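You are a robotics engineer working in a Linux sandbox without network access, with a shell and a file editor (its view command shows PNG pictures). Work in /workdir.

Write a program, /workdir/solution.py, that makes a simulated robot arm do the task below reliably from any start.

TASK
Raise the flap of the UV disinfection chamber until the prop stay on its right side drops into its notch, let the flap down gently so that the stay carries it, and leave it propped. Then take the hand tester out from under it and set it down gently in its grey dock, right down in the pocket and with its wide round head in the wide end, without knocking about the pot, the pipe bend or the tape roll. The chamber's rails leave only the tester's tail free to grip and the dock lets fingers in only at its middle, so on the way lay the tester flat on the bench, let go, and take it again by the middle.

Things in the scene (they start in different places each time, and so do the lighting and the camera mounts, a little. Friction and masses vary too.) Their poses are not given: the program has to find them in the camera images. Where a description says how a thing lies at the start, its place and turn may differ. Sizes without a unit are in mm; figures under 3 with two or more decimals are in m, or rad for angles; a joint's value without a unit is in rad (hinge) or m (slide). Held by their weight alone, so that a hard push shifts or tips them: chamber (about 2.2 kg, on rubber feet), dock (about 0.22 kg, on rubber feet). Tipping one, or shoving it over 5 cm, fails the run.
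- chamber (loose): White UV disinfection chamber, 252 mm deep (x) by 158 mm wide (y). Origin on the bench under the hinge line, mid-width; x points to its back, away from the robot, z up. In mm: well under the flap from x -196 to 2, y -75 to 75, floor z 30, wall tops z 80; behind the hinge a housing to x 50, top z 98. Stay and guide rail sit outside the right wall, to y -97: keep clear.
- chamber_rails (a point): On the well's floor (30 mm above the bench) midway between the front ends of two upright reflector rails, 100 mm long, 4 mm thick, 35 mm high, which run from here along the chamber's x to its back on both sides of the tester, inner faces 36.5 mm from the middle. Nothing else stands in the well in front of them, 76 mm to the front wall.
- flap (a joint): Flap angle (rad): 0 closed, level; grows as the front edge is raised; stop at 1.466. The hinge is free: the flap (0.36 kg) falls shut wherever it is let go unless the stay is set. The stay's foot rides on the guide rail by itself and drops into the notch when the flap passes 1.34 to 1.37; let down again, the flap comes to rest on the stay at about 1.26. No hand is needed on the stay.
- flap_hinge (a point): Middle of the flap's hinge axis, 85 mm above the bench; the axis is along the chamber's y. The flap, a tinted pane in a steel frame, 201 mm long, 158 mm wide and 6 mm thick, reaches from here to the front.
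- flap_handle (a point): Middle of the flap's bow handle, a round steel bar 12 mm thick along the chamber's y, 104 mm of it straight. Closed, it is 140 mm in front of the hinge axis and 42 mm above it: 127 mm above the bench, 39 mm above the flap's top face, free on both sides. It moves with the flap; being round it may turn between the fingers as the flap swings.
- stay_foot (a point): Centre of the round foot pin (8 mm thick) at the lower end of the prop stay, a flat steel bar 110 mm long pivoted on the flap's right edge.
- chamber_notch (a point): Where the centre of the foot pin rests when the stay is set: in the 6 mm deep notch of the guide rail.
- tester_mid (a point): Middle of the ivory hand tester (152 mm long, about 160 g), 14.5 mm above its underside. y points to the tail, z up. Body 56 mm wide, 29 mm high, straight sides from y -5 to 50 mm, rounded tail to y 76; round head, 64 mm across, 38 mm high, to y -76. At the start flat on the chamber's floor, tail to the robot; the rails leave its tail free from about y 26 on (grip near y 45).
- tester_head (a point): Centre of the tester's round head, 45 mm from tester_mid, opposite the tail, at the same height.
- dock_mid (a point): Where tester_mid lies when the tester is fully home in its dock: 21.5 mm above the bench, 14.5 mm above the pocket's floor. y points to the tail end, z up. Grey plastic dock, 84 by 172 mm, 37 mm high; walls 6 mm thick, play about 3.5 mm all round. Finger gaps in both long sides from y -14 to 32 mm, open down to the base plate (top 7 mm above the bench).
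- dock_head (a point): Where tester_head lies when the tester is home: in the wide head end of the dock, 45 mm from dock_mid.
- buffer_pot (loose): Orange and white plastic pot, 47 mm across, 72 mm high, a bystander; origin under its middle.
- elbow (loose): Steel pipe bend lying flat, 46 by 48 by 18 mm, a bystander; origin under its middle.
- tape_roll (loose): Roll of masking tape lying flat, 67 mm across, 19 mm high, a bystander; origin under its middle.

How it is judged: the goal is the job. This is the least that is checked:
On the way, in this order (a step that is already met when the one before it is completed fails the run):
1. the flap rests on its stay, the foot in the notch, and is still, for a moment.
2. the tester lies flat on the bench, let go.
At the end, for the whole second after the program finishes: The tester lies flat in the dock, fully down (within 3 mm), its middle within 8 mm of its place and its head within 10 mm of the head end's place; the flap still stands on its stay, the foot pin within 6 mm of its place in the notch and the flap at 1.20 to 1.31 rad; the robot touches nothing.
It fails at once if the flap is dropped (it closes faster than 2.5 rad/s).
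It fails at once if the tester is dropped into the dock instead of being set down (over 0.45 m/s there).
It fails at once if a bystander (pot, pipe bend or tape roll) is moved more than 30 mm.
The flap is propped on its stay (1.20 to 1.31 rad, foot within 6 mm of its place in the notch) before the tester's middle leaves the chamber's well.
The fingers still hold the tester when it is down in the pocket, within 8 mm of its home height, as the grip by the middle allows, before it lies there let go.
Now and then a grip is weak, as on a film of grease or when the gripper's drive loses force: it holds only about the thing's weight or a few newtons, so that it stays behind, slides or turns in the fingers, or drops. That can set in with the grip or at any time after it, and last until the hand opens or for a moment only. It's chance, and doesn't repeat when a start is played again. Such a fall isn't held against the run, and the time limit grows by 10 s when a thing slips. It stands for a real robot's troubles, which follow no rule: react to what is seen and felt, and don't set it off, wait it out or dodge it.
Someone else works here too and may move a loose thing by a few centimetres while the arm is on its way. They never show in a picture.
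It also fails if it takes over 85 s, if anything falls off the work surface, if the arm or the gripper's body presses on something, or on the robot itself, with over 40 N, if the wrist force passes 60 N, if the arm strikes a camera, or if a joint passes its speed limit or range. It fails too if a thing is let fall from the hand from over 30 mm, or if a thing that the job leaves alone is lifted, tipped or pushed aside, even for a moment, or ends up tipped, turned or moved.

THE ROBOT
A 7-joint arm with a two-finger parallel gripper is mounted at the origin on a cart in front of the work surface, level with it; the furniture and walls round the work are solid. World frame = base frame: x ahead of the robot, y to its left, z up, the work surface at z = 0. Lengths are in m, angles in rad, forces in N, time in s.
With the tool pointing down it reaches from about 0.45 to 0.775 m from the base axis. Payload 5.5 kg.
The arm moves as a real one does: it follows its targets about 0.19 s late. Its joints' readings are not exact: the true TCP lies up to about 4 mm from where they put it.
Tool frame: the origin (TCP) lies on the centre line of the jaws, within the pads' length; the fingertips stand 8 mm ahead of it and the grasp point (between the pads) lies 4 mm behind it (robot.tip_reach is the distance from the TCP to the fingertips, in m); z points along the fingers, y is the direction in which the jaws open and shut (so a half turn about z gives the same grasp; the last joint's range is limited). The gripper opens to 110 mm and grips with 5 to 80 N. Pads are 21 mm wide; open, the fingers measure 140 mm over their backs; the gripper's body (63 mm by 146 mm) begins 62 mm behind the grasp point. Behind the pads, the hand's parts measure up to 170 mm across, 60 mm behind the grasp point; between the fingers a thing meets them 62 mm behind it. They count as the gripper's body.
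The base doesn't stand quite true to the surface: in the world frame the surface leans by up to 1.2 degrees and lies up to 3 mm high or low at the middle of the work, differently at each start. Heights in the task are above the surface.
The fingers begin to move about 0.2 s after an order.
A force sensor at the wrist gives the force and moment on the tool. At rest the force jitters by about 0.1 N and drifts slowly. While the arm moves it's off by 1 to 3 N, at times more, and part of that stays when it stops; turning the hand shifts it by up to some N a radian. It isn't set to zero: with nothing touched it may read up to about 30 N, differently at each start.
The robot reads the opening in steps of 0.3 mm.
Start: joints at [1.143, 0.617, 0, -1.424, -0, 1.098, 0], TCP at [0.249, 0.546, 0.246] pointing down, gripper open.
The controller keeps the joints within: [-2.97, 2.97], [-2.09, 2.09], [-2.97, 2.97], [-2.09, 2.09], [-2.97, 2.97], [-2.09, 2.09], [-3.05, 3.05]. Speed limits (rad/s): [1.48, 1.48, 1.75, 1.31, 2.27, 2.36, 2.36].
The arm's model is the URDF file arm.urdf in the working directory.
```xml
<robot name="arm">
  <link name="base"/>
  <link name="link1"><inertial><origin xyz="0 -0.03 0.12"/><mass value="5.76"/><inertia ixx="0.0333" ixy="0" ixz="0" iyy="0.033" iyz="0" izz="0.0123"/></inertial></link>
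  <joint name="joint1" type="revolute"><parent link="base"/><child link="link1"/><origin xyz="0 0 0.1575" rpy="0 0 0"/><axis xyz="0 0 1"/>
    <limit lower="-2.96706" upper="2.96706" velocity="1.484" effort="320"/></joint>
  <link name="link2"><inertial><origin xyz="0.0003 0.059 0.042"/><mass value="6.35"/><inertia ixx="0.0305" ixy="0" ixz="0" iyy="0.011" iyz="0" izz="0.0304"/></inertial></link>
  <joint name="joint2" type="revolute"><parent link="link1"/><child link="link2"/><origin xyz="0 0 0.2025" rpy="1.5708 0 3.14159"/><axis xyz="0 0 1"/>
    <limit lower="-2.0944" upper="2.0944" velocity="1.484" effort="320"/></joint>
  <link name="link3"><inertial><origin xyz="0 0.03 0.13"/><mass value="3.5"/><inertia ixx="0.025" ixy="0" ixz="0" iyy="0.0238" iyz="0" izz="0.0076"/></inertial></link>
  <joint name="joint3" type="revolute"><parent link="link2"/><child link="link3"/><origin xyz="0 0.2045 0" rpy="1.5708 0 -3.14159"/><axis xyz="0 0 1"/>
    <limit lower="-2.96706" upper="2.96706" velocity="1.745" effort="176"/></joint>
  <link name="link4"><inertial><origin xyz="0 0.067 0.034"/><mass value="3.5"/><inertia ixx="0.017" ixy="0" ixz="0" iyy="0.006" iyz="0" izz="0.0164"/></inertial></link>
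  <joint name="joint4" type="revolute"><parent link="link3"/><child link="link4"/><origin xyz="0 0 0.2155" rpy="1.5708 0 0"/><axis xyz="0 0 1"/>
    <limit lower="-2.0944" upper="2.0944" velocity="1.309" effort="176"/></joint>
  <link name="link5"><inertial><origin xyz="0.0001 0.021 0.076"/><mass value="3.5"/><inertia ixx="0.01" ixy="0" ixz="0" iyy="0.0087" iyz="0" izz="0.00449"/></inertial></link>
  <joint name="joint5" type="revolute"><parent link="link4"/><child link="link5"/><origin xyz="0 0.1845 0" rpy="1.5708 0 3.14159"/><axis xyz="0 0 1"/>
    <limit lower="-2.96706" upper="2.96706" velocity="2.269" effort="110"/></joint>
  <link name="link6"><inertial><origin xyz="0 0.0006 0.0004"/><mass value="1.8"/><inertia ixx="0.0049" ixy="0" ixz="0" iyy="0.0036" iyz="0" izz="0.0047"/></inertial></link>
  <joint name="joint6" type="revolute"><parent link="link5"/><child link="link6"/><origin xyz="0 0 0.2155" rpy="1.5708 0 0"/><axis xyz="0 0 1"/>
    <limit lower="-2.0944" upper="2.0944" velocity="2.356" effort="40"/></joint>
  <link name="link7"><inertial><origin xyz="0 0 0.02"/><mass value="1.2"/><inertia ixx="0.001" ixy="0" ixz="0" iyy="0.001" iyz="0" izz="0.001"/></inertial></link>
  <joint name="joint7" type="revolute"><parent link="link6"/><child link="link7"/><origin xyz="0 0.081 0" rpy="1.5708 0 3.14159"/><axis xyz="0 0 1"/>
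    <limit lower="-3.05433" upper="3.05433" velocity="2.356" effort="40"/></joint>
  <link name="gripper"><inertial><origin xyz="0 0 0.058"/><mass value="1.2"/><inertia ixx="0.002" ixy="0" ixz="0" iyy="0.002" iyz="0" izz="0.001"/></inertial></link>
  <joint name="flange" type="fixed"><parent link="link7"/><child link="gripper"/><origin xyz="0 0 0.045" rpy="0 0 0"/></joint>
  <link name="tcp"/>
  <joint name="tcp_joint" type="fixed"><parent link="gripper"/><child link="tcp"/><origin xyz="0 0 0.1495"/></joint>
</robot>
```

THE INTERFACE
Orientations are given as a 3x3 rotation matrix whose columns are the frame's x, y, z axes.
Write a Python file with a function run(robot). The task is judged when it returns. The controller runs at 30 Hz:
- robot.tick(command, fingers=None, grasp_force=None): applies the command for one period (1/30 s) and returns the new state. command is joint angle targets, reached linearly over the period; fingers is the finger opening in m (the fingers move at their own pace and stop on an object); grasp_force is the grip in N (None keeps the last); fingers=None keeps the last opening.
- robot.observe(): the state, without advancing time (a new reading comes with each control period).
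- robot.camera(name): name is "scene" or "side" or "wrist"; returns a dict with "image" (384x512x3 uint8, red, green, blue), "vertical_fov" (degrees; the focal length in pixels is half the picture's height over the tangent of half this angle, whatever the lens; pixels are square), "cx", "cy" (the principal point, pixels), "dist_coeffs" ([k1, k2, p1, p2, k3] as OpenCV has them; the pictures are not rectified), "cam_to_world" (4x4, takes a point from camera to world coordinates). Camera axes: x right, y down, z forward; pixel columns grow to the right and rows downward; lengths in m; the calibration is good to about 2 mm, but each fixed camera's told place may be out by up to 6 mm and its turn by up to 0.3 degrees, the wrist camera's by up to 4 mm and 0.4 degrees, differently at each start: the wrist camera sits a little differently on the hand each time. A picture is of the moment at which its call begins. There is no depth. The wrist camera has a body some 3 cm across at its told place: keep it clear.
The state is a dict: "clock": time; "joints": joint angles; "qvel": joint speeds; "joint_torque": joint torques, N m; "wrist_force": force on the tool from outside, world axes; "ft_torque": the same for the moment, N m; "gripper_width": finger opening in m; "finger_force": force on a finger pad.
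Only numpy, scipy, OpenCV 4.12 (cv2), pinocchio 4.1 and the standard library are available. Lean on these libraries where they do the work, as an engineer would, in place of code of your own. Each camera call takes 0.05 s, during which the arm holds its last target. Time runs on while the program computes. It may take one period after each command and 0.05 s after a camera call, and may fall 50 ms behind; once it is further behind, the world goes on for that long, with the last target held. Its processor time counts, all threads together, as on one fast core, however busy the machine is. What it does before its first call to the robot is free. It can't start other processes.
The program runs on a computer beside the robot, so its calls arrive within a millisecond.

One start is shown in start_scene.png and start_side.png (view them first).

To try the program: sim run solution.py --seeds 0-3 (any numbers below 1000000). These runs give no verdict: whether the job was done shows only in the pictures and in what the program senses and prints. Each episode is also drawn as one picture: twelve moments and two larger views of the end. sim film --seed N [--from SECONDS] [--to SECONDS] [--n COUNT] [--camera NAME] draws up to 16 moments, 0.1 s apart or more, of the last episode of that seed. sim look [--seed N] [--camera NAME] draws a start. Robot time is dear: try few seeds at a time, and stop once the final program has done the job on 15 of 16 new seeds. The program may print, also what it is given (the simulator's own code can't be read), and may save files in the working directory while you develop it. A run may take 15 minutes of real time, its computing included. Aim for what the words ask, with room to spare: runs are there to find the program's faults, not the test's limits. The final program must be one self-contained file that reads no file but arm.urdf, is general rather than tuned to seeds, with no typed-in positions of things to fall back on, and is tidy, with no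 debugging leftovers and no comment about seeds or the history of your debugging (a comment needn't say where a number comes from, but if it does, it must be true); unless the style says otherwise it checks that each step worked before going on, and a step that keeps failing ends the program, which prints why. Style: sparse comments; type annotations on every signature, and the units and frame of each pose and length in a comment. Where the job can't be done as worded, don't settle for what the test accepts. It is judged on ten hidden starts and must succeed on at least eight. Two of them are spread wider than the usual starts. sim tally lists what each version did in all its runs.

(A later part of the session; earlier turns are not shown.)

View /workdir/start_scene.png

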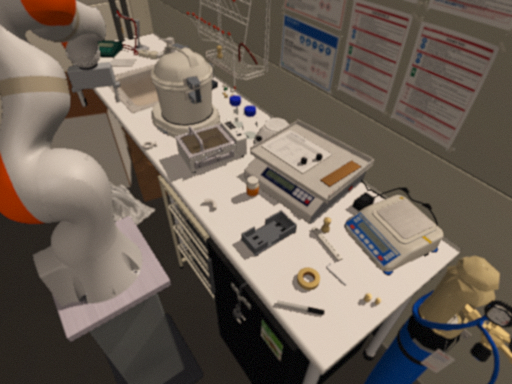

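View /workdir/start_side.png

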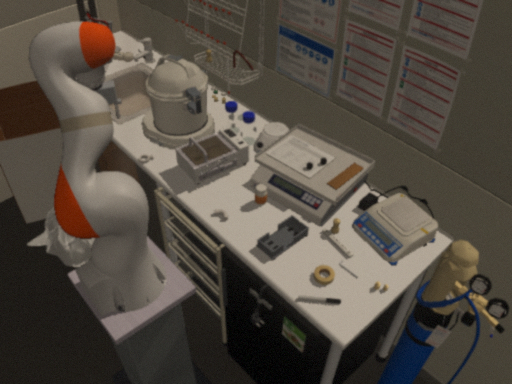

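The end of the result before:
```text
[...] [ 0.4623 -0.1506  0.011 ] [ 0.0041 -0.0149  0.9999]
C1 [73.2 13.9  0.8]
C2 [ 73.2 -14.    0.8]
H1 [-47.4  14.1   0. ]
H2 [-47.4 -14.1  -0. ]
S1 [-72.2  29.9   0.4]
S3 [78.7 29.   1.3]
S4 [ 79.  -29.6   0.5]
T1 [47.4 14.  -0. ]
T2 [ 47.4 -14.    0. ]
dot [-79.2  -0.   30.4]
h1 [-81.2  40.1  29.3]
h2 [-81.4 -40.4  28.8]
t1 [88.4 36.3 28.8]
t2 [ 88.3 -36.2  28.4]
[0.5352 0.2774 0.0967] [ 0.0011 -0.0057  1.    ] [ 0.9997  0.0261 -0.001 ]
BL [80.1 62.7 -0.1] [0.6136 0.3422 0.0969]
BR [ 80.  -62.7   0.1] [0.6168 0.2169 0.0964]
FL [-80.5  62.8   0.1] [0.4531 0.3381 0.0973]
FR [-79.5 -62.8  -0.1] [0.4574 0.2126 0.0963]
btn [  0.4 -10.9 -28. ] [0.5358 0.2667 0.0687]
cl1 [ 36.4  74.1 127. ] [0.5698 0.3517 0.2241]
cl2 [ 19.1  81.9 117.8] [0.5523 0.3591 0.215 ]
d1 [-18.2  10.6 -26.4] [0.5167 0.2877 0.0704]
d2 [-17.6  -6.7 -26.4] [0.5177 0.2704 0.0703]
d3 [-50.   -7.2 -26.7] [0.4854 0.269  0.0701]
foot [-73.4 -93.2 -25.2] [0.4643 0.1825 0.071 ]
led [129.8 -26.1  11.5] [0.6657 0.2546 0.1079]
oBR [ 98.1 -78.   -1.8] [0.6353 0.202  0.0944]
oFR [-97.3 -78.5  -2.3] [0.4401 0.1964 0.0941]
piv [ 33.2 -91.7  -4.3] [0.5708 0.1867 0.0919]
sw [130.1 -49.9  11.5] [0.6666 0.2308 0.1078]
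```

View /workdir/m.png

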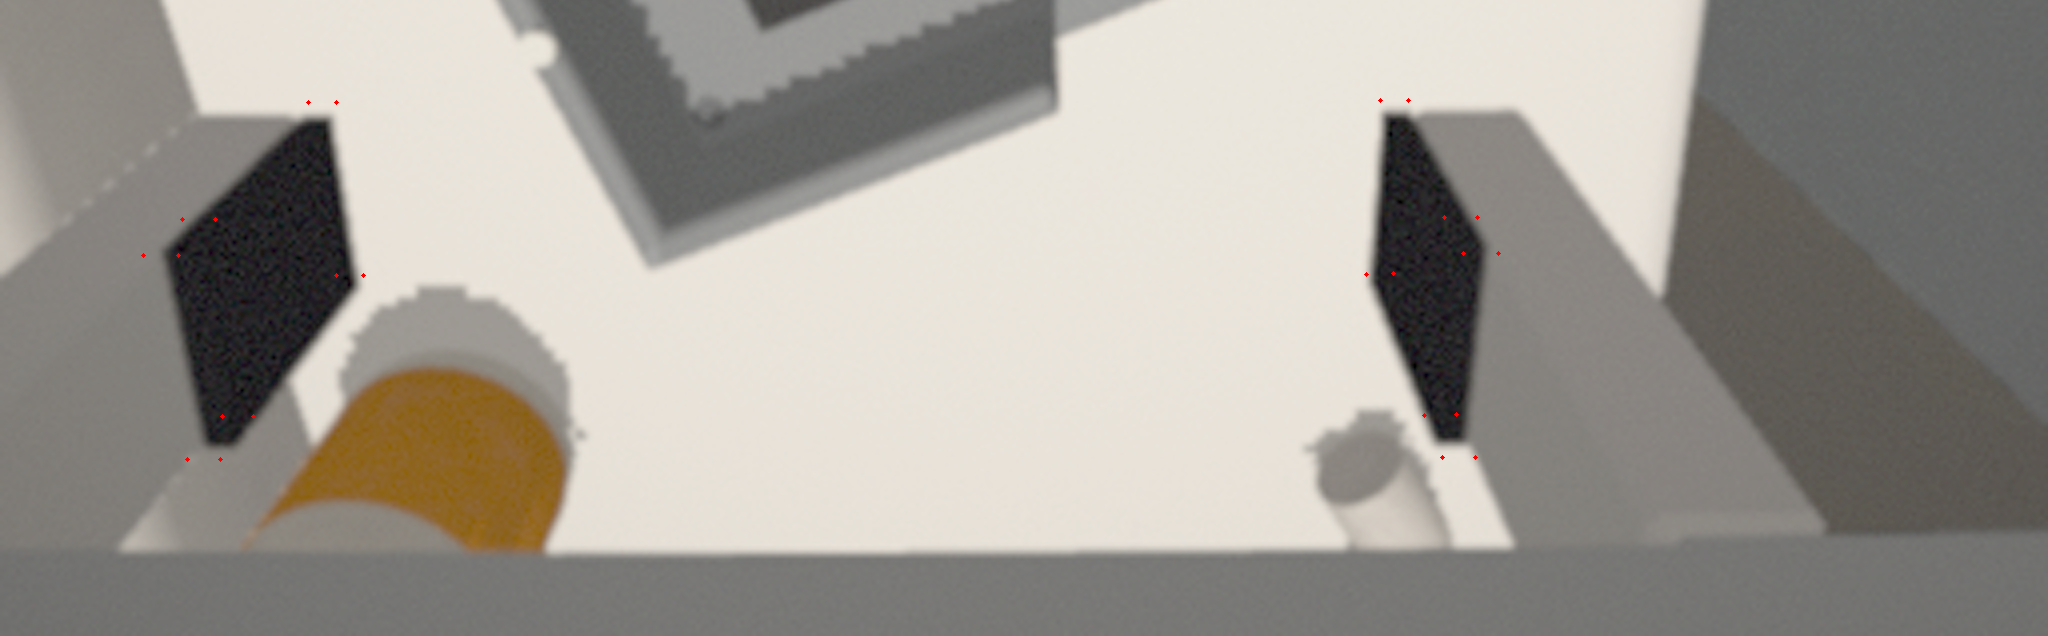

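```bash
cd /workdir; cat > dev/ba2.py <<'E'
from dev.ba import *
c0=dict(o[10]); c0['cam_to_world']=np.linalg.inv(fk(c0['state']['joints']))@c0['cam_to_world']
print(c0['cam_to_world'])
pts=[(1,-1,0,0,330,118),(1,1,0,0,356,286),(1,1,1,0,236,445),(1,1,1,1,205,445),(1,-1,1,1,165,248),(-1,-1,0,0,1385,114),(-1,-1,0,1,1411,114),(-1,-1,1,1,1485,243),(-1,1,1,1,1466,441),(-1,1,1,0,1436,441),(-1,1,0,0,1372,283)]
def f(x):
    D=np.eye(4); D[:3,:3]=Rot.from_rotvec(x[3:6]).as_matrix(); D[:3,3]=x[:3]
    c=dict(c0,cam_to_world=c0['cam_to_world']@D)
    return np.r_[np.concatenate([proj(c,[sx*x[6],s*(.055+t*x[8]),.008-l*x[7]])[0]-((np.array([u,v+900])+.5)/4-.5) for s,sx,l,t,u,v in pts]),(x[3:6]-r.x[3:6])/0.005*.3]
q=least_squares(f,np.r_[r.x[:6],.0105,.028,.003],x_scale=1e-3)
print(q.x[:3]*1e3,np.degrees(q.x[3:6]),q.x[6:]*1e3,q.fun.round(1))
print(c0['cam_to_world'][:3,:3]@q.x[:3]*1e3,c0['cam_to_world'][:3,:3]@r.x[:3]*1e3)
E
python3 -m dev.ba2 | tail -9
```

```text
oFR [-97.3 -78.5  -2.3] [0.4401 0.1964 0.0941]
piv [ 33.2 -91.7  -4.3] [0.5708 0.1867 0.0919]
sw [130.1 -49.9  11.5] [0.6666 0.2308 0.1078]
[[ 0.      0.9551  0.2963 -0.0771]
 [-1.      0.     -0.     -0.0185]
 [-0.     -0.2963  0.9551 -0.1267]
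 [ 0.      0.      0.      1.    ]]
[-1.      0.3027 -0.7992] [0.3359 0.1729 0.2351] [10.1878 25.6459  2.7013] [-0.2 -0.2  0.3  0.4 -0.3 -0.2  0.2 -0.2 -0.   0.2 -0.1 -0.2 -0.1 -0.2  0.4  0.3 -0.1 -0.2  0.  -0.1 -0.2  0.3  0.1 -0.   0.1]
[ 0.0523  1.     -0.853 ] [-0.0089  0.9697 -3.1381]
```

```bash
cd /workdir; cat > dev/p2.py <<'E'
import pickle, os
def run(robot):
    out={n:robot.camera(n) for n in ('scene','side','wrist')}; out['state']=robot.observe()
    pickle.dump(out,open('data/s_%d.pkl'%int(out['scene']['vertical_fov']*1e5),'wb'))
E
sim run dev/p2.py --seeds 1-12 | tail -3
python3 -c "
from dev.u import *
import glob,os
fs=sorted(glob.glob('data/s_*.pkl'),key=os.path.getmtime)
ims=[ortho(pickle.load(open(f,'rb'))['scene'],0.3,0.85,-0.5,0.5,0,0.0015) for f in fs]
save('m.png',np.vstack([np.hstack(ims[i:i+3]) for i in (0,3,6,9)]))
"
```

View /workdir/m.png

```text
seed 12: ran (1.45 s)
  peaks (forces smoothed over 0.04 s; joint_speed as a share of its limit): {'wrist_N': 0.02, 'joint_speed': 0.0}
12 run
Traceback (most recent call last):
  File "<string>", line 6, in <module>
    save('m.png',np.vstack([np.hstack(ims[i:i+3]) for i in (0,3,6,9)]))
                            ~~~~~~~~~^^^^^^^^^^^^
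ValueError: need at least one array to concatenate
```

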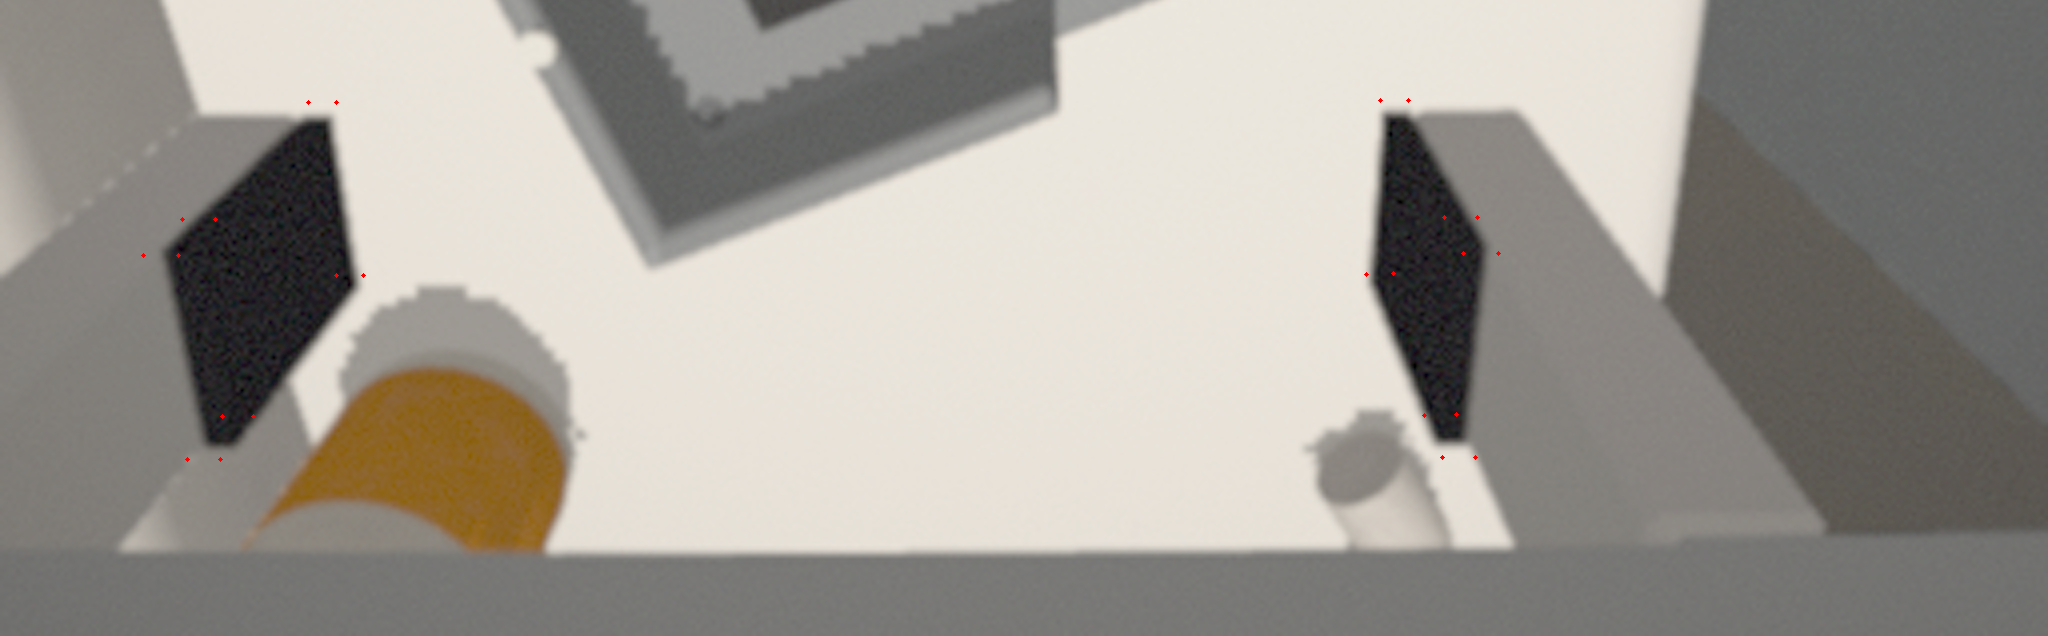

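```bash
cd /workdir; ls data; rm data/s_*; sed -i "s/int(out\['scene'\]\['vertical_fov'\]\*1e5)/int(abs(out['scene']['cam_to_world'][1][3])*1e7)/" dev/p2.py
sim run dev/p2.py --seeds 1-12 | tail -1
python3 -c "
from dev.u import *
import glob,os
fs=sorted(glob.glob('data/s_*.pkl'),key=os.path.getmtime)
ims=[ortho(pickle.load(open(f,'rb'))['scene'],0.3,0.85,-0.5,0.5,0,0.0015) for f in fs]
save('m.png',np.vstack([np.hstack(ims[i:i+3]) for i in (0,3,6,9)]))
"
```

View /workdir/m.png

```text
p0.pkl
p1.pkl
s_5864763.pkl
12 run
```

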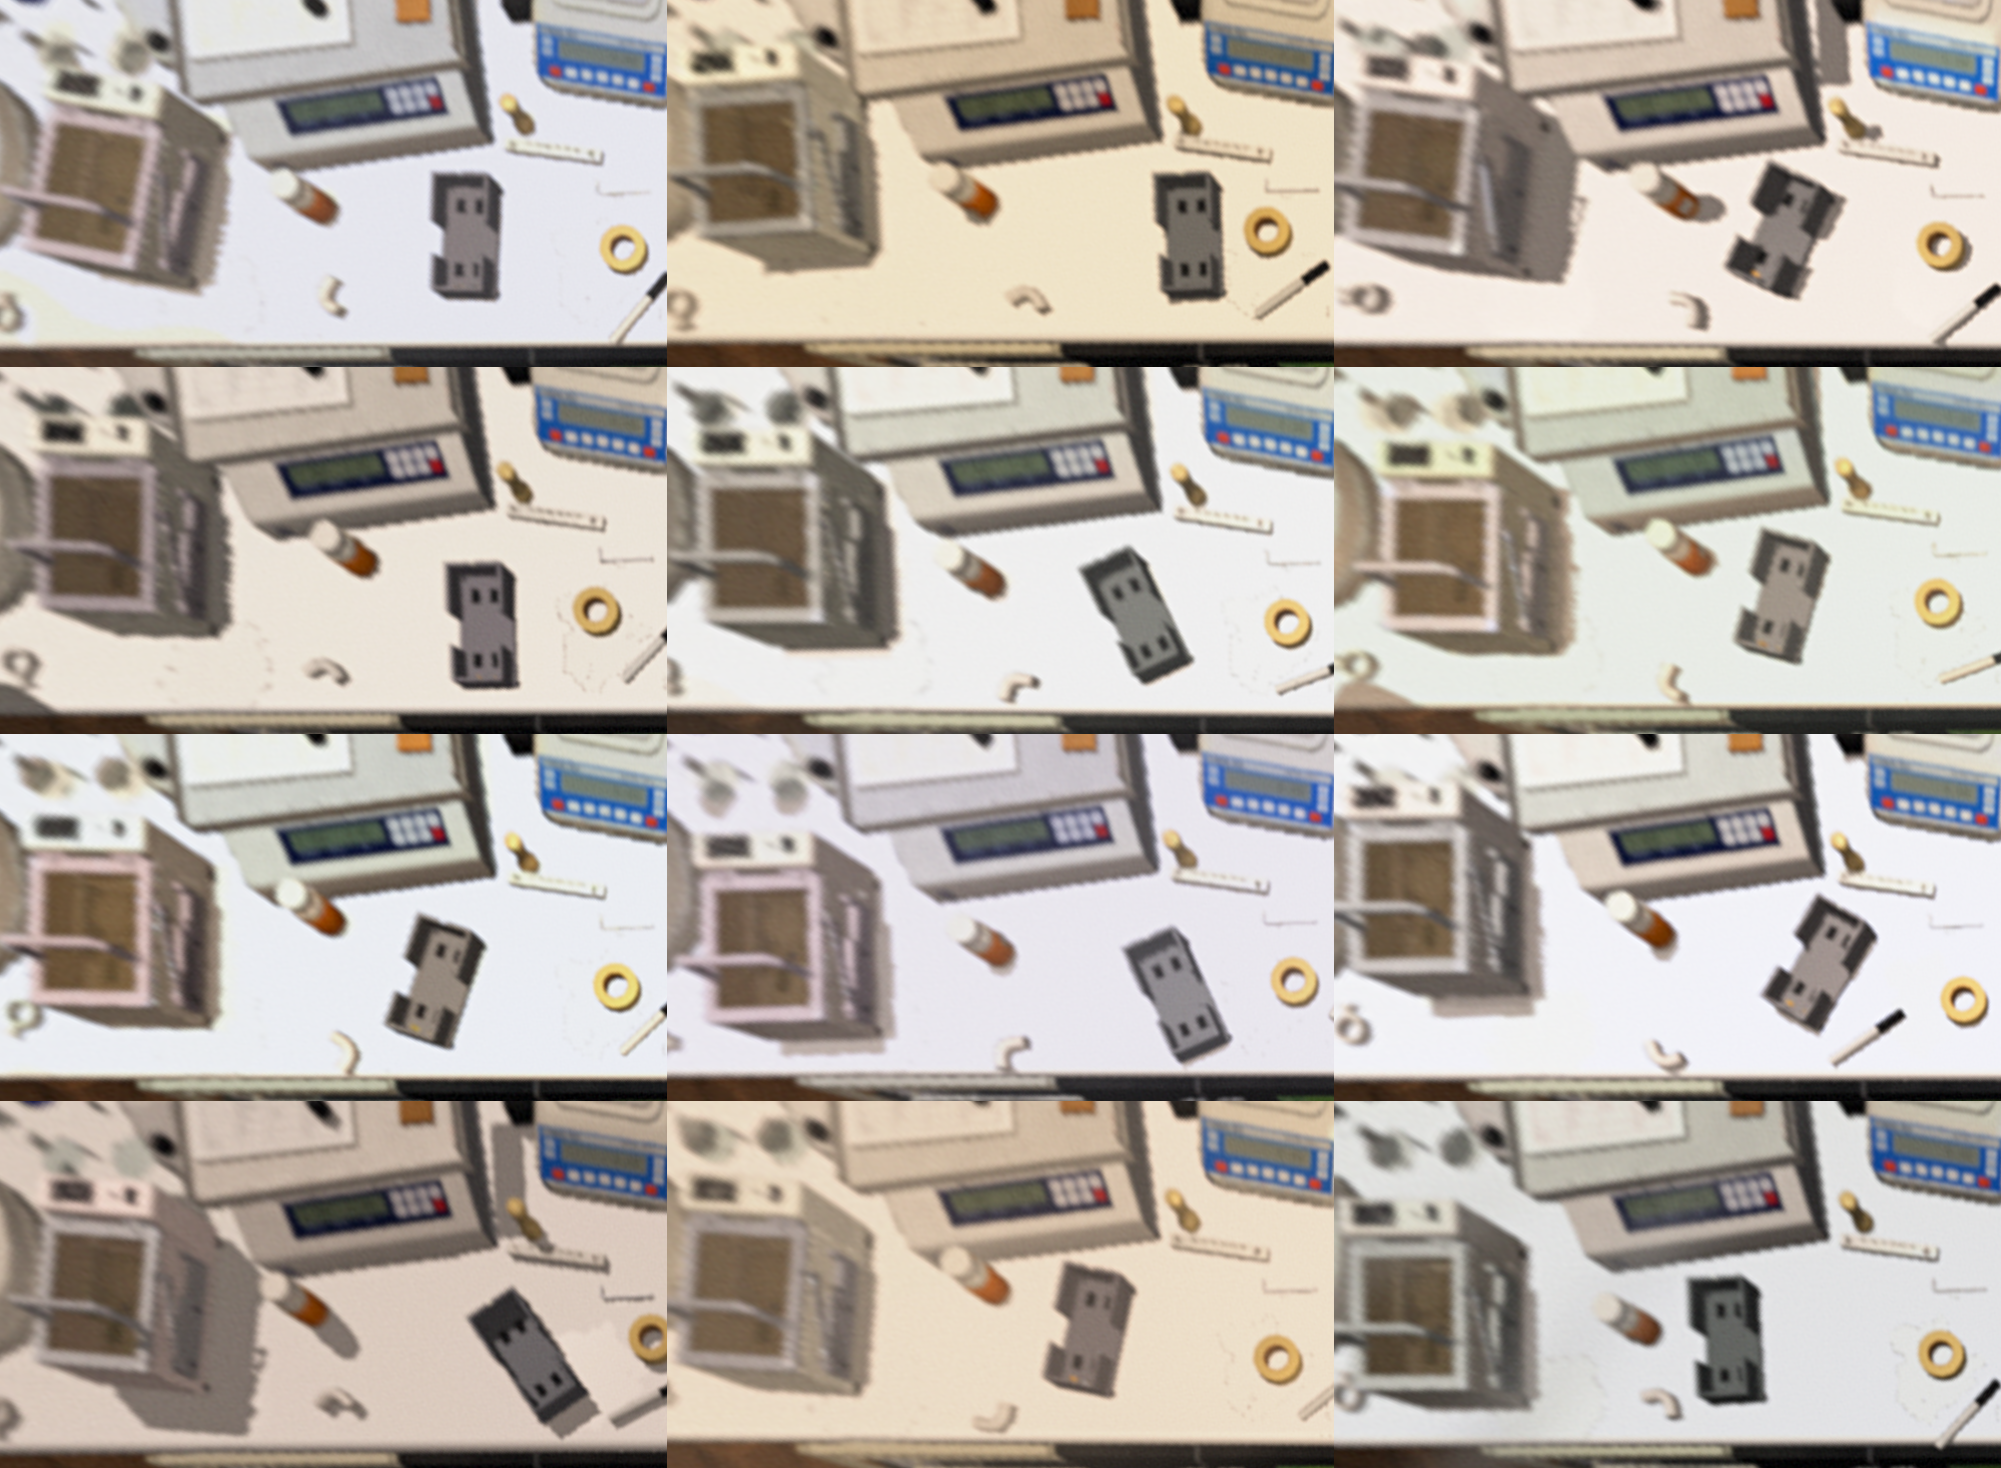

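```bash
cd /workdir; cat > dev/core.py <<'E'
"""Prop the UV chamber's flap open, then move the hand tester into its dock.

Lengths are in m, angles in rad, forces in N and times in s. A pose is a 4x4 matrix taking points
from a thing's own frame to the world frame, unless a comment names another frame.
"""
from __future__ import annotations

from dataclasses import dataclass
from typing import Any, Callable, Sequence

import cv2
import numpy as np
import pinocchio as pin
from scipy.ndimage import map_coordinates, uniform_filter1d
from scipy.optimize import least_squares

cv2.setNumThreads(1)

Array = np.ndarray
PERIOD = 1 / 30  # s


class Failure(Exception):
    """A step did not work."""


class Unreachable(Failure):
    """A pose is out of the arm's reach."""


def shift(x: float = 0.0, y: float = 0.0, z: float = 0.0) -> Array:
    """Translation, m."""
    pose = np.eye(4)
    pose[:3, 3] = x, y, z
    return pose


def turn(x: float = 0.0, y: float = 0.0, z: float = 0.0) -> Array:
    """Rotation by a rotation vector, rad."""
    pose = np.eye(4)
    pose[:3, :3] = pin.exp3(np.array([x, y, z], float))
    return pose


def apply(pose: Array, points: Array) -> Array:
    """Points (m) taken from the pose's own frame to its parent frame."""
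    return points @ pose[:3, :3].T + pose[:3, 3]


def heading(pose: Array) -> float:
    """Direction of the pose's x axis about the vertical, rad."""
    return float(np.arctan2(pose[1, 0], pose[0, 0]))


def wrap(angle: float) -> float:
    return (angle + np.pi) % (2 * np.pi) - np.pi


def gap(a: Array, b: Array) -> float:
    """Distance between the origins of two poses, m."""
    return float(np.linalg.norm(a[:3, 3] - b[:3, 3]))


inv = np.linalg.inv
DOWN = turn(y=np.pi)  # tool pointing down, with the wrist camera on the parent frame's +x side


# ---------------------------------------------------------------- arm

class Arm:
    """Straight-line moves of the TCP, watched by the wrist force sensor."""

    def __init__(self, robot: Any) -> None:
        self.robot = robot
        self.model = pin.buildModelFromUrdf("arm.urdf")
        self.data = self.model.createData()
        self.tcp = self.model.getFrameId("tcp")
        self.state = robot.observe()
        self.target = np.array(self.state["joints"], float)
        self.forces = [np.array(self.state["wrist_force"])]

    def fk(self, joints: Array) -> Array:
        pin.framesForwardKinematics(self.model, self.data, joints)
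        return self.data.oMf[self.tcp].homogeneous

    def ik(self, pose: Array, seed: Array | None = None) -> Array:
        """Joints for a TCP pose, with the elbow kept upright."""
        if seed is None:
            bearing = np.arctan2(pose[1, 3], pose[0, 3])
            seed = np.array([bearing, 0.7, 0, -1.5, 0, 0.95, wrap(bearing - heading(pose @ DOWN))])
        joints = seed.copy()
        for _ in range(30):
            now = self.fk(joints)
            error = np.concatenate([pose[:3, 3] - now[:3, 3], pin.log3(pose[:3, :3] @ now[:3, :3].T)])
            if np.abs(error).max() < 2e-5:
                if (np.abs(joints) < self.model.upperPositionLimit - 0.02).all():
                    return joints
                break
            jacobian = pin.computeFrameJacobian(self.model, self.data, joints, self.tcp, pin.LOCAL_WORLD_ALIGNED)
            jacobian[:, 2] = 0
            step = jacobian.T @ np.linalg.solve(jacobian @ jacobian.T + 1e-6 * np.eye(6), error)
            joints += step * min(1.0, 0.4 / np.abs(step).max())
        raise Unreachable(f"the arm cannot reach {pose[:3, 3].round(3)}")

    def reaches(self, *poses: Array) -> bool:
        try:
            for pose in poses:
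                self.ik(pose)
        except Unreachable:
            return False
        return True

    @property
    def pose(self) -> Array:
        """Measured TCP pose."""
        return self.fk(np.asarray(self.state["joints"], float))

    @property
    def width(self) -> float:
        """Finger opening, m."""
        return float(self.state["gripper_width"])

    def force(self, periods: int = 3) -> Array:
        """Recent mean wrist force, world axes, sensor offset included."""
        return np.mean(self.forces[-periods:], axis=0)

    def tick(self, joints: Array, fingers: float | None = None, grip: float | None = None) -> None:
        self.target = joints
        self.state = self.robot.tick(joints, fingers, grip)
        self.forces.append(np.array(self.state["wrist_force"]))

    def wait(self, seconds: float) -> None:
        for _ in range(round(seconds / PERIOD)):
            self.tick(self.target)

    def halt(self) -> None:
        self.tick(np.array(self.state["joints"], float))
        self.wait(0.3)

    def fingers(self, opening: float, grip: float | None = None, wait: bool = True) -> None:
        """Order a finger opening (m) and wait until the fingers have come to rest."""
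        self.tick(self.target, opening, grip)
        if wait:
            self.wait(0.3)
            for _ in range(20):
                before = self.width
                self.wait(0.1)
                if abs(self.width - before) < 0.0004:
                    break

    def plan(self, poses: Sequence[Array], speed: float, ramp: float = 0.25) -> Array:
        """Joint targets, one per period, along straight lines through TCP poses at a speed in m/s."""
        knots, times = [self.target], [0.0]
        for pose in poses:
            first, last = knots[-1], self.ik(pose)
            start = self.fk(first)
            length = gap(start, pose)
            count = 1 + int(max(length / 0.02, np.abs(last - first).max() / 0.15))
            for share in np.linspace(0, 1, count + 1)[1:]:
                seed = first + share * (last - first)
                via = self.fk(seed)
                via[:3, 3] = start[:3, 3] + share * (pose[:3, 3] - start[:3, 3])
                joints = self.ik(via, seed)
                joint_time = np.max(np.abs(joints - knots[-1]) / (0.7 * self.model.velocityLimit))
                times.append(times[-1] + max(length / count / speed, joint_time, 1e-4))
                knots.append(joints)
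        size = 2 * round(ramp / PERIOD / 2) + 1
        clock = np.arange(-(size // 2), times[-1] / PERIOD + size // 2 + 1) * PERIOD
        path = np.column_stack([np.interp(clock, times, column) for column in np.transpose(knots)])
        return uniform_filter1d(path, size, axis=0, mode="nearest")

    def follow(self, path: Array, stop: Callable[[], bool], settle: float = 0.35) -> bool:
        """Play joint targets and let the arm catch up; halts and returns True if `stop` fires."""
        for joints in list(path) + [path[-1]] * round(settle / PERIOD):
            self.tick(joints)
            if stop():
                self.halt()
                return True
        return False

    def move(self, *poses: Array, speed: float = 0.35, limit: float = 22.0, settle: float = 0.35) -> None:
        """Move through TCP poses; on a push above `limit` back off and fail."""
        rest = self.force()
        path = self.plan(poses, speed)
        if self.follow(path, lambda: np.linalg.norm(self.force(2) - rest) > limit, settle):
            push = self.force(10) - rest
            back = shift(*(0.008 * push / np.linalg.norm(push))) @ self.pose
            self.follow(self.plan([back], 0.05), lambda: False)
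            raise Failure(f"the hand bumped into something at {self.pose[:3, 3].round(3)}")


# ---------------------------------------------------------------- pictures

def darkness(rgb: Array) -> Array:
    return -np.log(rgb @ np.full(3, 1 / 3, np.float32) + 4)


def warmth(rgb: Array) -> Array:
    """Red over blue, which shadows hardly change."""
    return np.log((rgb[..., 0] + 4) / (rgb[..., 2] + 4))


class Picture:
    def __init__(self, shot: dict, mount_error: Array = np.eye(4)) -> None:
        """`mount_error` is the true camera's pose in the told camera's frame."""
        self.rgb = np.asarray(shot["image"], np.float32)
        focal = self.rgb.shape[0] / 2 / np.tan(np.radians(shot["vertical_fov"]) / 2)
        self.matrix = np.array([[focal, 0, shot["cx"]], [0, focal, shot["cy"]], [0, 0, 1]])
        self.distortion = np.asarray(shot["dist_coeffs"], float)
        self.pose = np.asarray(shot["cam_to_world"], float) @ mount_error

    def project(self, points: Array) -> Array:
        """Pixels of world points."""
        local = apply(inv(self.pose), points)
        return cv2.projectPoints(local, np.zeros(3), np.zeros(3), self.matrix, self.distortion)[0][:, 0]

    def rectify(self, grid: Grid) -> Array:
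        """The picture as it would lie on the grid's plane."""
        to_camera = (inv(self.pose) @ grid.pose)[:3, [0, 1, 3]] @ grid.from_pixel
        maps = cv2.initUndistortRectifyMap(self.matrix, self.distortion, inv(to_camera), np.eye(3), grid.size,
                                           cv2.CV_32FC1)
        return cv2.remap(self.rgb, *maps, cv2.INTER_LINEAR, borderMode=cv2.BORDER_REPLICATE)


class Grid:
    """Square cells (m) about the origin of a pose's xy plane: columns along x, rows along y."""

    def __init__(self, pose: Array, half_x: float, half_y: float, cell: float) -> None:
        self.pose, self.cell = pose, cell
        cols, rows = int(np.ceil(half_x / cell)), int(np.ceil(half_y / cell))
        self.size = (2 * cols + 1, 2 * rows + 1)
        self.from_pixel = np.array([[cell, 0, -cols * cell], [0, cell, -rows * cell], [0, 0, 1]])

    def place(self, col: float, row: float) -> Array:
        return self.pose @ shift(*(self.from_pixel @ [col, row, 1])[:2])

    def pixels(self, points: Array) -> Array:
        """Columns and rows of world points."""
        return (apply(inv(self.pose), points)[:, :2] - self.from_pixel[:2, 2]) / self.cell

    def draw(self, *outlines: Array) -> Array:
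        """Mask of polygons given by world points."""
        mask = np.zeros(self.size[::-1], np.uint8)
        for outline in outlines:
            cv2.fillPoly(mask, [np.round(16 * self.pixels(outline)).astype(np.int32)], 1, shift=4)
        return mask


def rectangle(x: float, y: float, z: float, length: float, width: float) -> Array:
    """Corners, anticlockwise, of a level rectangle about (x, y, z); all in m."""
    return np.array([[-1, -1, 0], [1, -1, 0], [1, 1, 0], [-1, 1, 0]]) * [length / 2, width / 2, 0] + [x, y, z]


def circle(x: float, y: float, z: float, radius: float) -> Array:
    angles = np.linspace(0, 2 * np.pi, 16, endpoint=False)
    return np.column_stack([x + radius * np.cos(angles), y + radius * np.sin(angles), np.full(16, z)])


@dataclass
class Marks:
    """Convex patches (m, in a thing's frame) that show more of `channel` than their surroundings."""
    outlines: list[Array]
    channel: Callable[[Array], Array]
    contrast: float

    def kernel(self, angle: float, cell: float, border: float) -> Array:
        """Filter giving the mean inside the patches less the mean in a border (m) round them."""
        half = max(np.linalg.norm(outline[:, :2], axis=1).max() for outline in self.outlines) + border
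        inside = Grid(turn(z=-angle), half, half, cell).draw(*self.outlines)
        size = 2 * round(border / cell) + 1
        ring = cv2.dilate(inside, cv2.getStructuringElement(cv2.MORPH_ELLIPSE, (size, size))) - inside
        return (inside / inside.sum() - ring / ring.sum()).astype(np.float32)

    def samples(self, spacing: float) -> tuple[Array, Array, Array]:
        """Points along the outlines, points just ahead of them, and their patches' centres."""
        rows = []
        for outline in self.outlines:
            for a, b in zip(outline, np.roll(outline, -1, axis=0)):
                count = max(1, int(np.linalg.norm(b - a) / spacing))
                for share in (np.arange(count) + 1) / (count + 1):
                    rows.append([a + share * (b - a), a + (share + 0.01) * (b - a), outline.mean(axis=0)])
        return tuple(np.transpose(rows, (1, 0, 2)))


def search(layers: Sequence[tuple[Array, Marks]], grid: Grid, angles: Array, border: float) -> tuple[Array, float]:
    """Best pose on the grid for marks in their evidence maps (0 to 1), and its score (at most 1)."""
    best = (-np.inf, (0, 0), 0.0)
    for angle in angles:
        score = sum(cv2.filter2D(evidence, -1, marks.kernel(angle, grid.cell, border)) for evidence, marks in layers)
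        _, peak, _, where = cv2.minMaxLoc(score)
        best = max(best, (peak / len(layers), where, angle))
    return grid.place(*best[1]) @ turn(z=best[2]), best[0]


def standout(values: Array, size: int, contrast: float) -> Array:
    """How far (0 to 1) patches narrower than `size` cells rise above their surroundings."""
    tophat = cv2.morphologyEx(cv2.blur(values, (2, 2), anchor=(0, 0)) if False else values, cv2.MORPH_TOPHAT, np.ones((size, size), np.uint8))
    return np.clip(tophat / contrast, 0, 1)


def fit(picture: Picture, marks: Marks, guess: Array, spread: Sequence[float],
        reaches: Sequence[int] = (10, 5, 3), spacing: float = 0.003) -> tuple[Array, float]:
    """Pull a pose onto the edges of its marks; returns it and the share of the edges found there.

    `spread` is the doubt in the guess along (m) and about (rad) its own axes; `reaches` are in pixels.
    """
    values = cv2.GaussianBlur(marks.channel(picture.rgb), (0, 0), 0.7)
    points, ahead, centres = marks.samples(spacing)
    scale = np.asarray(spread, float)
    change = np.zeros(6)

    def moved(change: Array) -> Array:
        return guess @ shift(*(change * scale)[:3]) @ turn(*(change * scale)[3:])

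    for reach in reaches:
        at, onward, inner = (picture.project(apply(moved(change), p)) for p in (points, ahead, centres))
        normals = (onward - at)[:, ::-1] * [1, -1]
        normals *= (np.sign(np.sum(normals * (at - inner), axis=1)) / np.linalg.norm(normals, axis=1))[:, None]
        steps = np.arange(-reach - 1, reach + 1.1, 0.5)
        lines = at[:, None] + steps[:, None] * normals[:, None]
        profiles = map_coordinates(values, [lines[..., 1], lines[..., 0]], order=1, cval=np.nan)
        drops = np.nan_to_num(profiles[:, :-4] - profiles[:, 4:])
        peaks = 1 + np.argmax(drops[:, 1:-1] * (1 - 0.3 * np.abs(steps[3:-3]) / reach), axis=1)
        before, top, after = (drops[np.arange(len(at)), peaks + k] for k in (-1, 0, 1))
        offsets = steps[peaks + 2] + np.clip(0.25 * (after - before) / np.maximum(2 * top - before - after, 1e-6),
                                             -0.5, 0.5)
        found = top > marks.contrast
        if found.sum() < 8:
            return guess, 0.0
        edges = at + offsets[:, None] * normals

        def residuals(change: Array) -> Array:
            pixels = picture.project(apply(moved(change), points[found]))
            return np.sum((pixels - edges[found]) * normals[found], axis=1)

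        def loss(squares: Array) -> Array:
            """Cauchy loss for the edges, plain squares for the prior."""
            knee = np.r_[np.full(found.sum(), (reach / 5) ** 2), np.full(6, 1e6)]
            ratio = 1 + squares / knee
            return np.array([knee * np.log(ratio), 1 / ratio, np.zeros_like(ratio)])

        change = least_squares(lambda x: np.r_[residuals(x), x], change, loss=loss, max_nfev=6, ftol=1e-3).x
    return moved(change), float(np.sum(np.abs(residuals(change)) < 1.0) / len(points))
E
cat > dev/t1.py <<'E'
from dev.core import *
from dev.u import save,big
import pickle,glob,os,time
np.set_printoptions(precision=4,suppress=True,linewidth=160)
PANE=Marks([rectangle(-0.103,0,0.088,0.160,0.1255)],warmth,0.06)
def pad(s):
    a,i,o,t,b=0.0103,s*0.055,s*0.0578,0.008,-0.0178
    return np.array([[-a,i,t],[a,i,t],[a,i,b],[a,o,b],[-a,o,b],[-a,o,t]])
PADS=Marks([pad(1),pad(-1)],darkness,0.25)
DPADS=Marks([rectangle(x,y,0.0073,0.018,0.012) for x in (0.0507,-0.0441) for y in (-.014,.014)],darkness,0.15)
DOCK=Marks([rectangle(0,0,0.02,0.172,0.084)],darkness,0.3)
def show(pic,marks,pose,f=2):
    im=big(pic.rgb.astype('u1'),f)
    for o in marks.outlines: cv2.polylines(im,[((pic.project(apply(pose,o))+.5)*f*16-8).astype('i4')],True,(255,0,0),1,cv2.LINE_AA,4)
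    return im
class R:
    def observe(s): return dict(joints=np.zeros(7),wrist_force=np.zeros(3))
arm=Arm(R())
if __name__=='__main__':
  o,log=pickle.load(open('data/p1.pkl','rb'))
  for i in (2,3,4,5,10,13):
    p=Picture(o[i]); T=arm.fk(o[i]['state']['joints']); t=time.time()
    G=inv(p.pose)@T
    M=Marks([apply(G,x) for x in PADS.outlines],darkness,.25)
    F,sh=fit(p,M,p.pose,[.003]*3+[.004]*3,(16,6,3),0.002); E=inv(F)@p.pose
    print(i,E[:3,3]*1e3,np.degrees(pin.log3(E[:3,:3])),sh,time.time()-t)
  ims=[]
  for i in (3,4,5,6):
    p=Picture(o[i],E); t=time.time(); F,sh=fit(p,PANE,shift(.64,.28,0),[.01,.01,.006,.015,.015,.1],(16,8,3),.005); print(F[:3,3],F[:3,2],heading(F),sh,time.time()-t)
    ims.append(show(p,Marks(PANE.outlines+[rectangle(-.14,0,.127,.012,.104)],0,0),F))
  for i in (9,10,11,12,13):
    p=Picture(o[i],E); F,sh=fit(p,DPADS,shift(.459,-.152,0)@turn(z=.37),[.01,.01,.006,.015,.015,.1],(10,5,3),.002); print(F[:3,3],F[:3,2],heading(F),sh)
    if i in(10,13): ims.append(show(p,DPADS,F))
  save('m.png',np.vstack([np.hstack(ims[i:i+2]) for i in (0,2,4)]))
  for f in sorted(glob.glob('data/s_*.pkl'),key=os.path.getmtime):
    s=pickle.load(open(f,'rb')); ps=[Picture(s[n]) for n in('scene','side')]; t=time.time()
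    g=Grid(shift(.6,0,.088),.25,.55,.005); rgb=sum(p.rectify(g) for p in ps)/2
    ev=np.minimum(standout(warmth(rgb),41,0.25),standout(darkness(rgb),41,0.4))
    P,sc=search([(ev,PANE)],g,np.radians(np.arange(-36,37,4)),.015)
    g=Grid(shift(.6,0,.02),.25,.55,.005); rgb=sum(p.rectify(g) for p in ps)/2
    D,sd=search([(standout(darkness(rgb),35,0.6),DOCK)],g,np.radians(np.arange(-90,90,6)),.02)
    print(P[:2,3],np.degrees(heading(P)).round(),round(sc,2),D[:2,3],np.degrees(heading(D)).round(),round(sd,2),time.time()-t)
E
python3 -m dev.t1
```

View /workdir/m.png

```text
2 [-0.4217 -0.7745 -1.26  ] [-0.0029  0.0267  0.1838] 0.8695652173913043 0.03735852241516113
3 [-0.4898 -0.8244 -1.263 ] [0.005 0.034 0.181] 0.9130434782608695 0.026317834854125977
4 [-0.5317 -0.7751 -1.2479] [0.024  0.0192 0.1392] 0.6195652173913043 0.0341644287109375
5 [-0.4752 -0.7694 -1.2411] [0.0191 0.0081 0.1128] 0.6521739130434783 0.0280458927154541
10 [-0.4951 -0.7784 -1.1688] [0.0259 0.0158 0.1314] 0.6304347826086957 0.039356231689453125
13 [-0.5371 -0.769  -1.2437] [0.0252 0.0171 0.0912] 0.75 0.03192567825317383
[0.6371 0.2823 0.0042] [ 0.0072 -0.002   1.    ] 0.030656579919511828 0.9122807017543859 0.025890111923217773
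[0.6386 0.2811 0.0047] [ 0.0034 -0.      1.    ] 0.02957930081716415 0.9298245614035088 0.01914358139038086
[0.6389 0.2808 0.0056] [-0.0002 -0.0106  0.9999] 0.028182912275313783 0.9385964912280702 0.022786617279052734
[0.6394 0.2825 0.0058] [ 0.0001 -0.0072  1.    ] 0.02701747828051573 0.9298245614035088 0.022688865661621094
[ 0.4603 -0.1508  0.0016] [-0.0027  0.0025  1.    ] 0.4019355688293852 0.9666666666666667
[ 0.4597 -0.1524  0.0028] [-0.009   0.0085  0.9999] 0.40058218063075585 0.825
[ 0.4597 -0.1514  0.0019] [0.0089 0.0077 0.9999] 0.40294190943763053 0.8333333333333334
[ 0.459  -0.1518  0.0019] [ 0.0181 -0.0075  0.9998] 0.3982273642502469 0.8333333333333334
[ 0.4586 -0.1521  0.0027] [ 0.0052 -0.0144  0.9999] 0.40124245083295473 0.8083333333333333
[0.62  0.235] -12.0 0.55 [ 0.485 -0.215] -6.0 0.7 0.1445469856262207
[0.655 0.265] 4.0 0.72 [ 0.48 -0.3 ] 6.0 0.71 0.1267385482788086
[0.64  0.255] -8.0 0.71 [ 0.695 -0.015] -84.0 0.62 0.1193838119506836
[0.645 0.235] -4.0 0.72 [ 0.455 -0.24 ] 6.0 0.69 0.14137649536132812
[0.625 0.25 ] 0.0 0.6 [ 0.48 -0.21] 30.0 0.74 0.13948655128479004
[0.615 0.235] 0.0 0.53 [ 0.49 -0.19] -12.0 0.64 0.1515367031097412
[0.61  0.255] 0.0 0.66 [ 0.465 -0.17 ] -12.0 0.69 0.1338493824005127
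[0.59 0.26] 4.0 0.67 [ 0.465 -0.27 ] 24.0 0.73 0.14913392066955566
[0.645 0.285] 4.0 0.64 [ 0.485 -0.245] -36.0 0.65 0.14130616188049316
[0.615 0.25 ] -4.0 0.62 [ 0.475 -0.29 ] 36.0 0.74 0.14040446281433105
[0.61 0.27] -4.0 0.73 [ 0.49 -0.15] -12.0 0.7 0.13667845726013184
[0.58 0.29] 4.0 0.67 [ 0.69 -0.02] -84.0 0.63 0.12255024909973145
```

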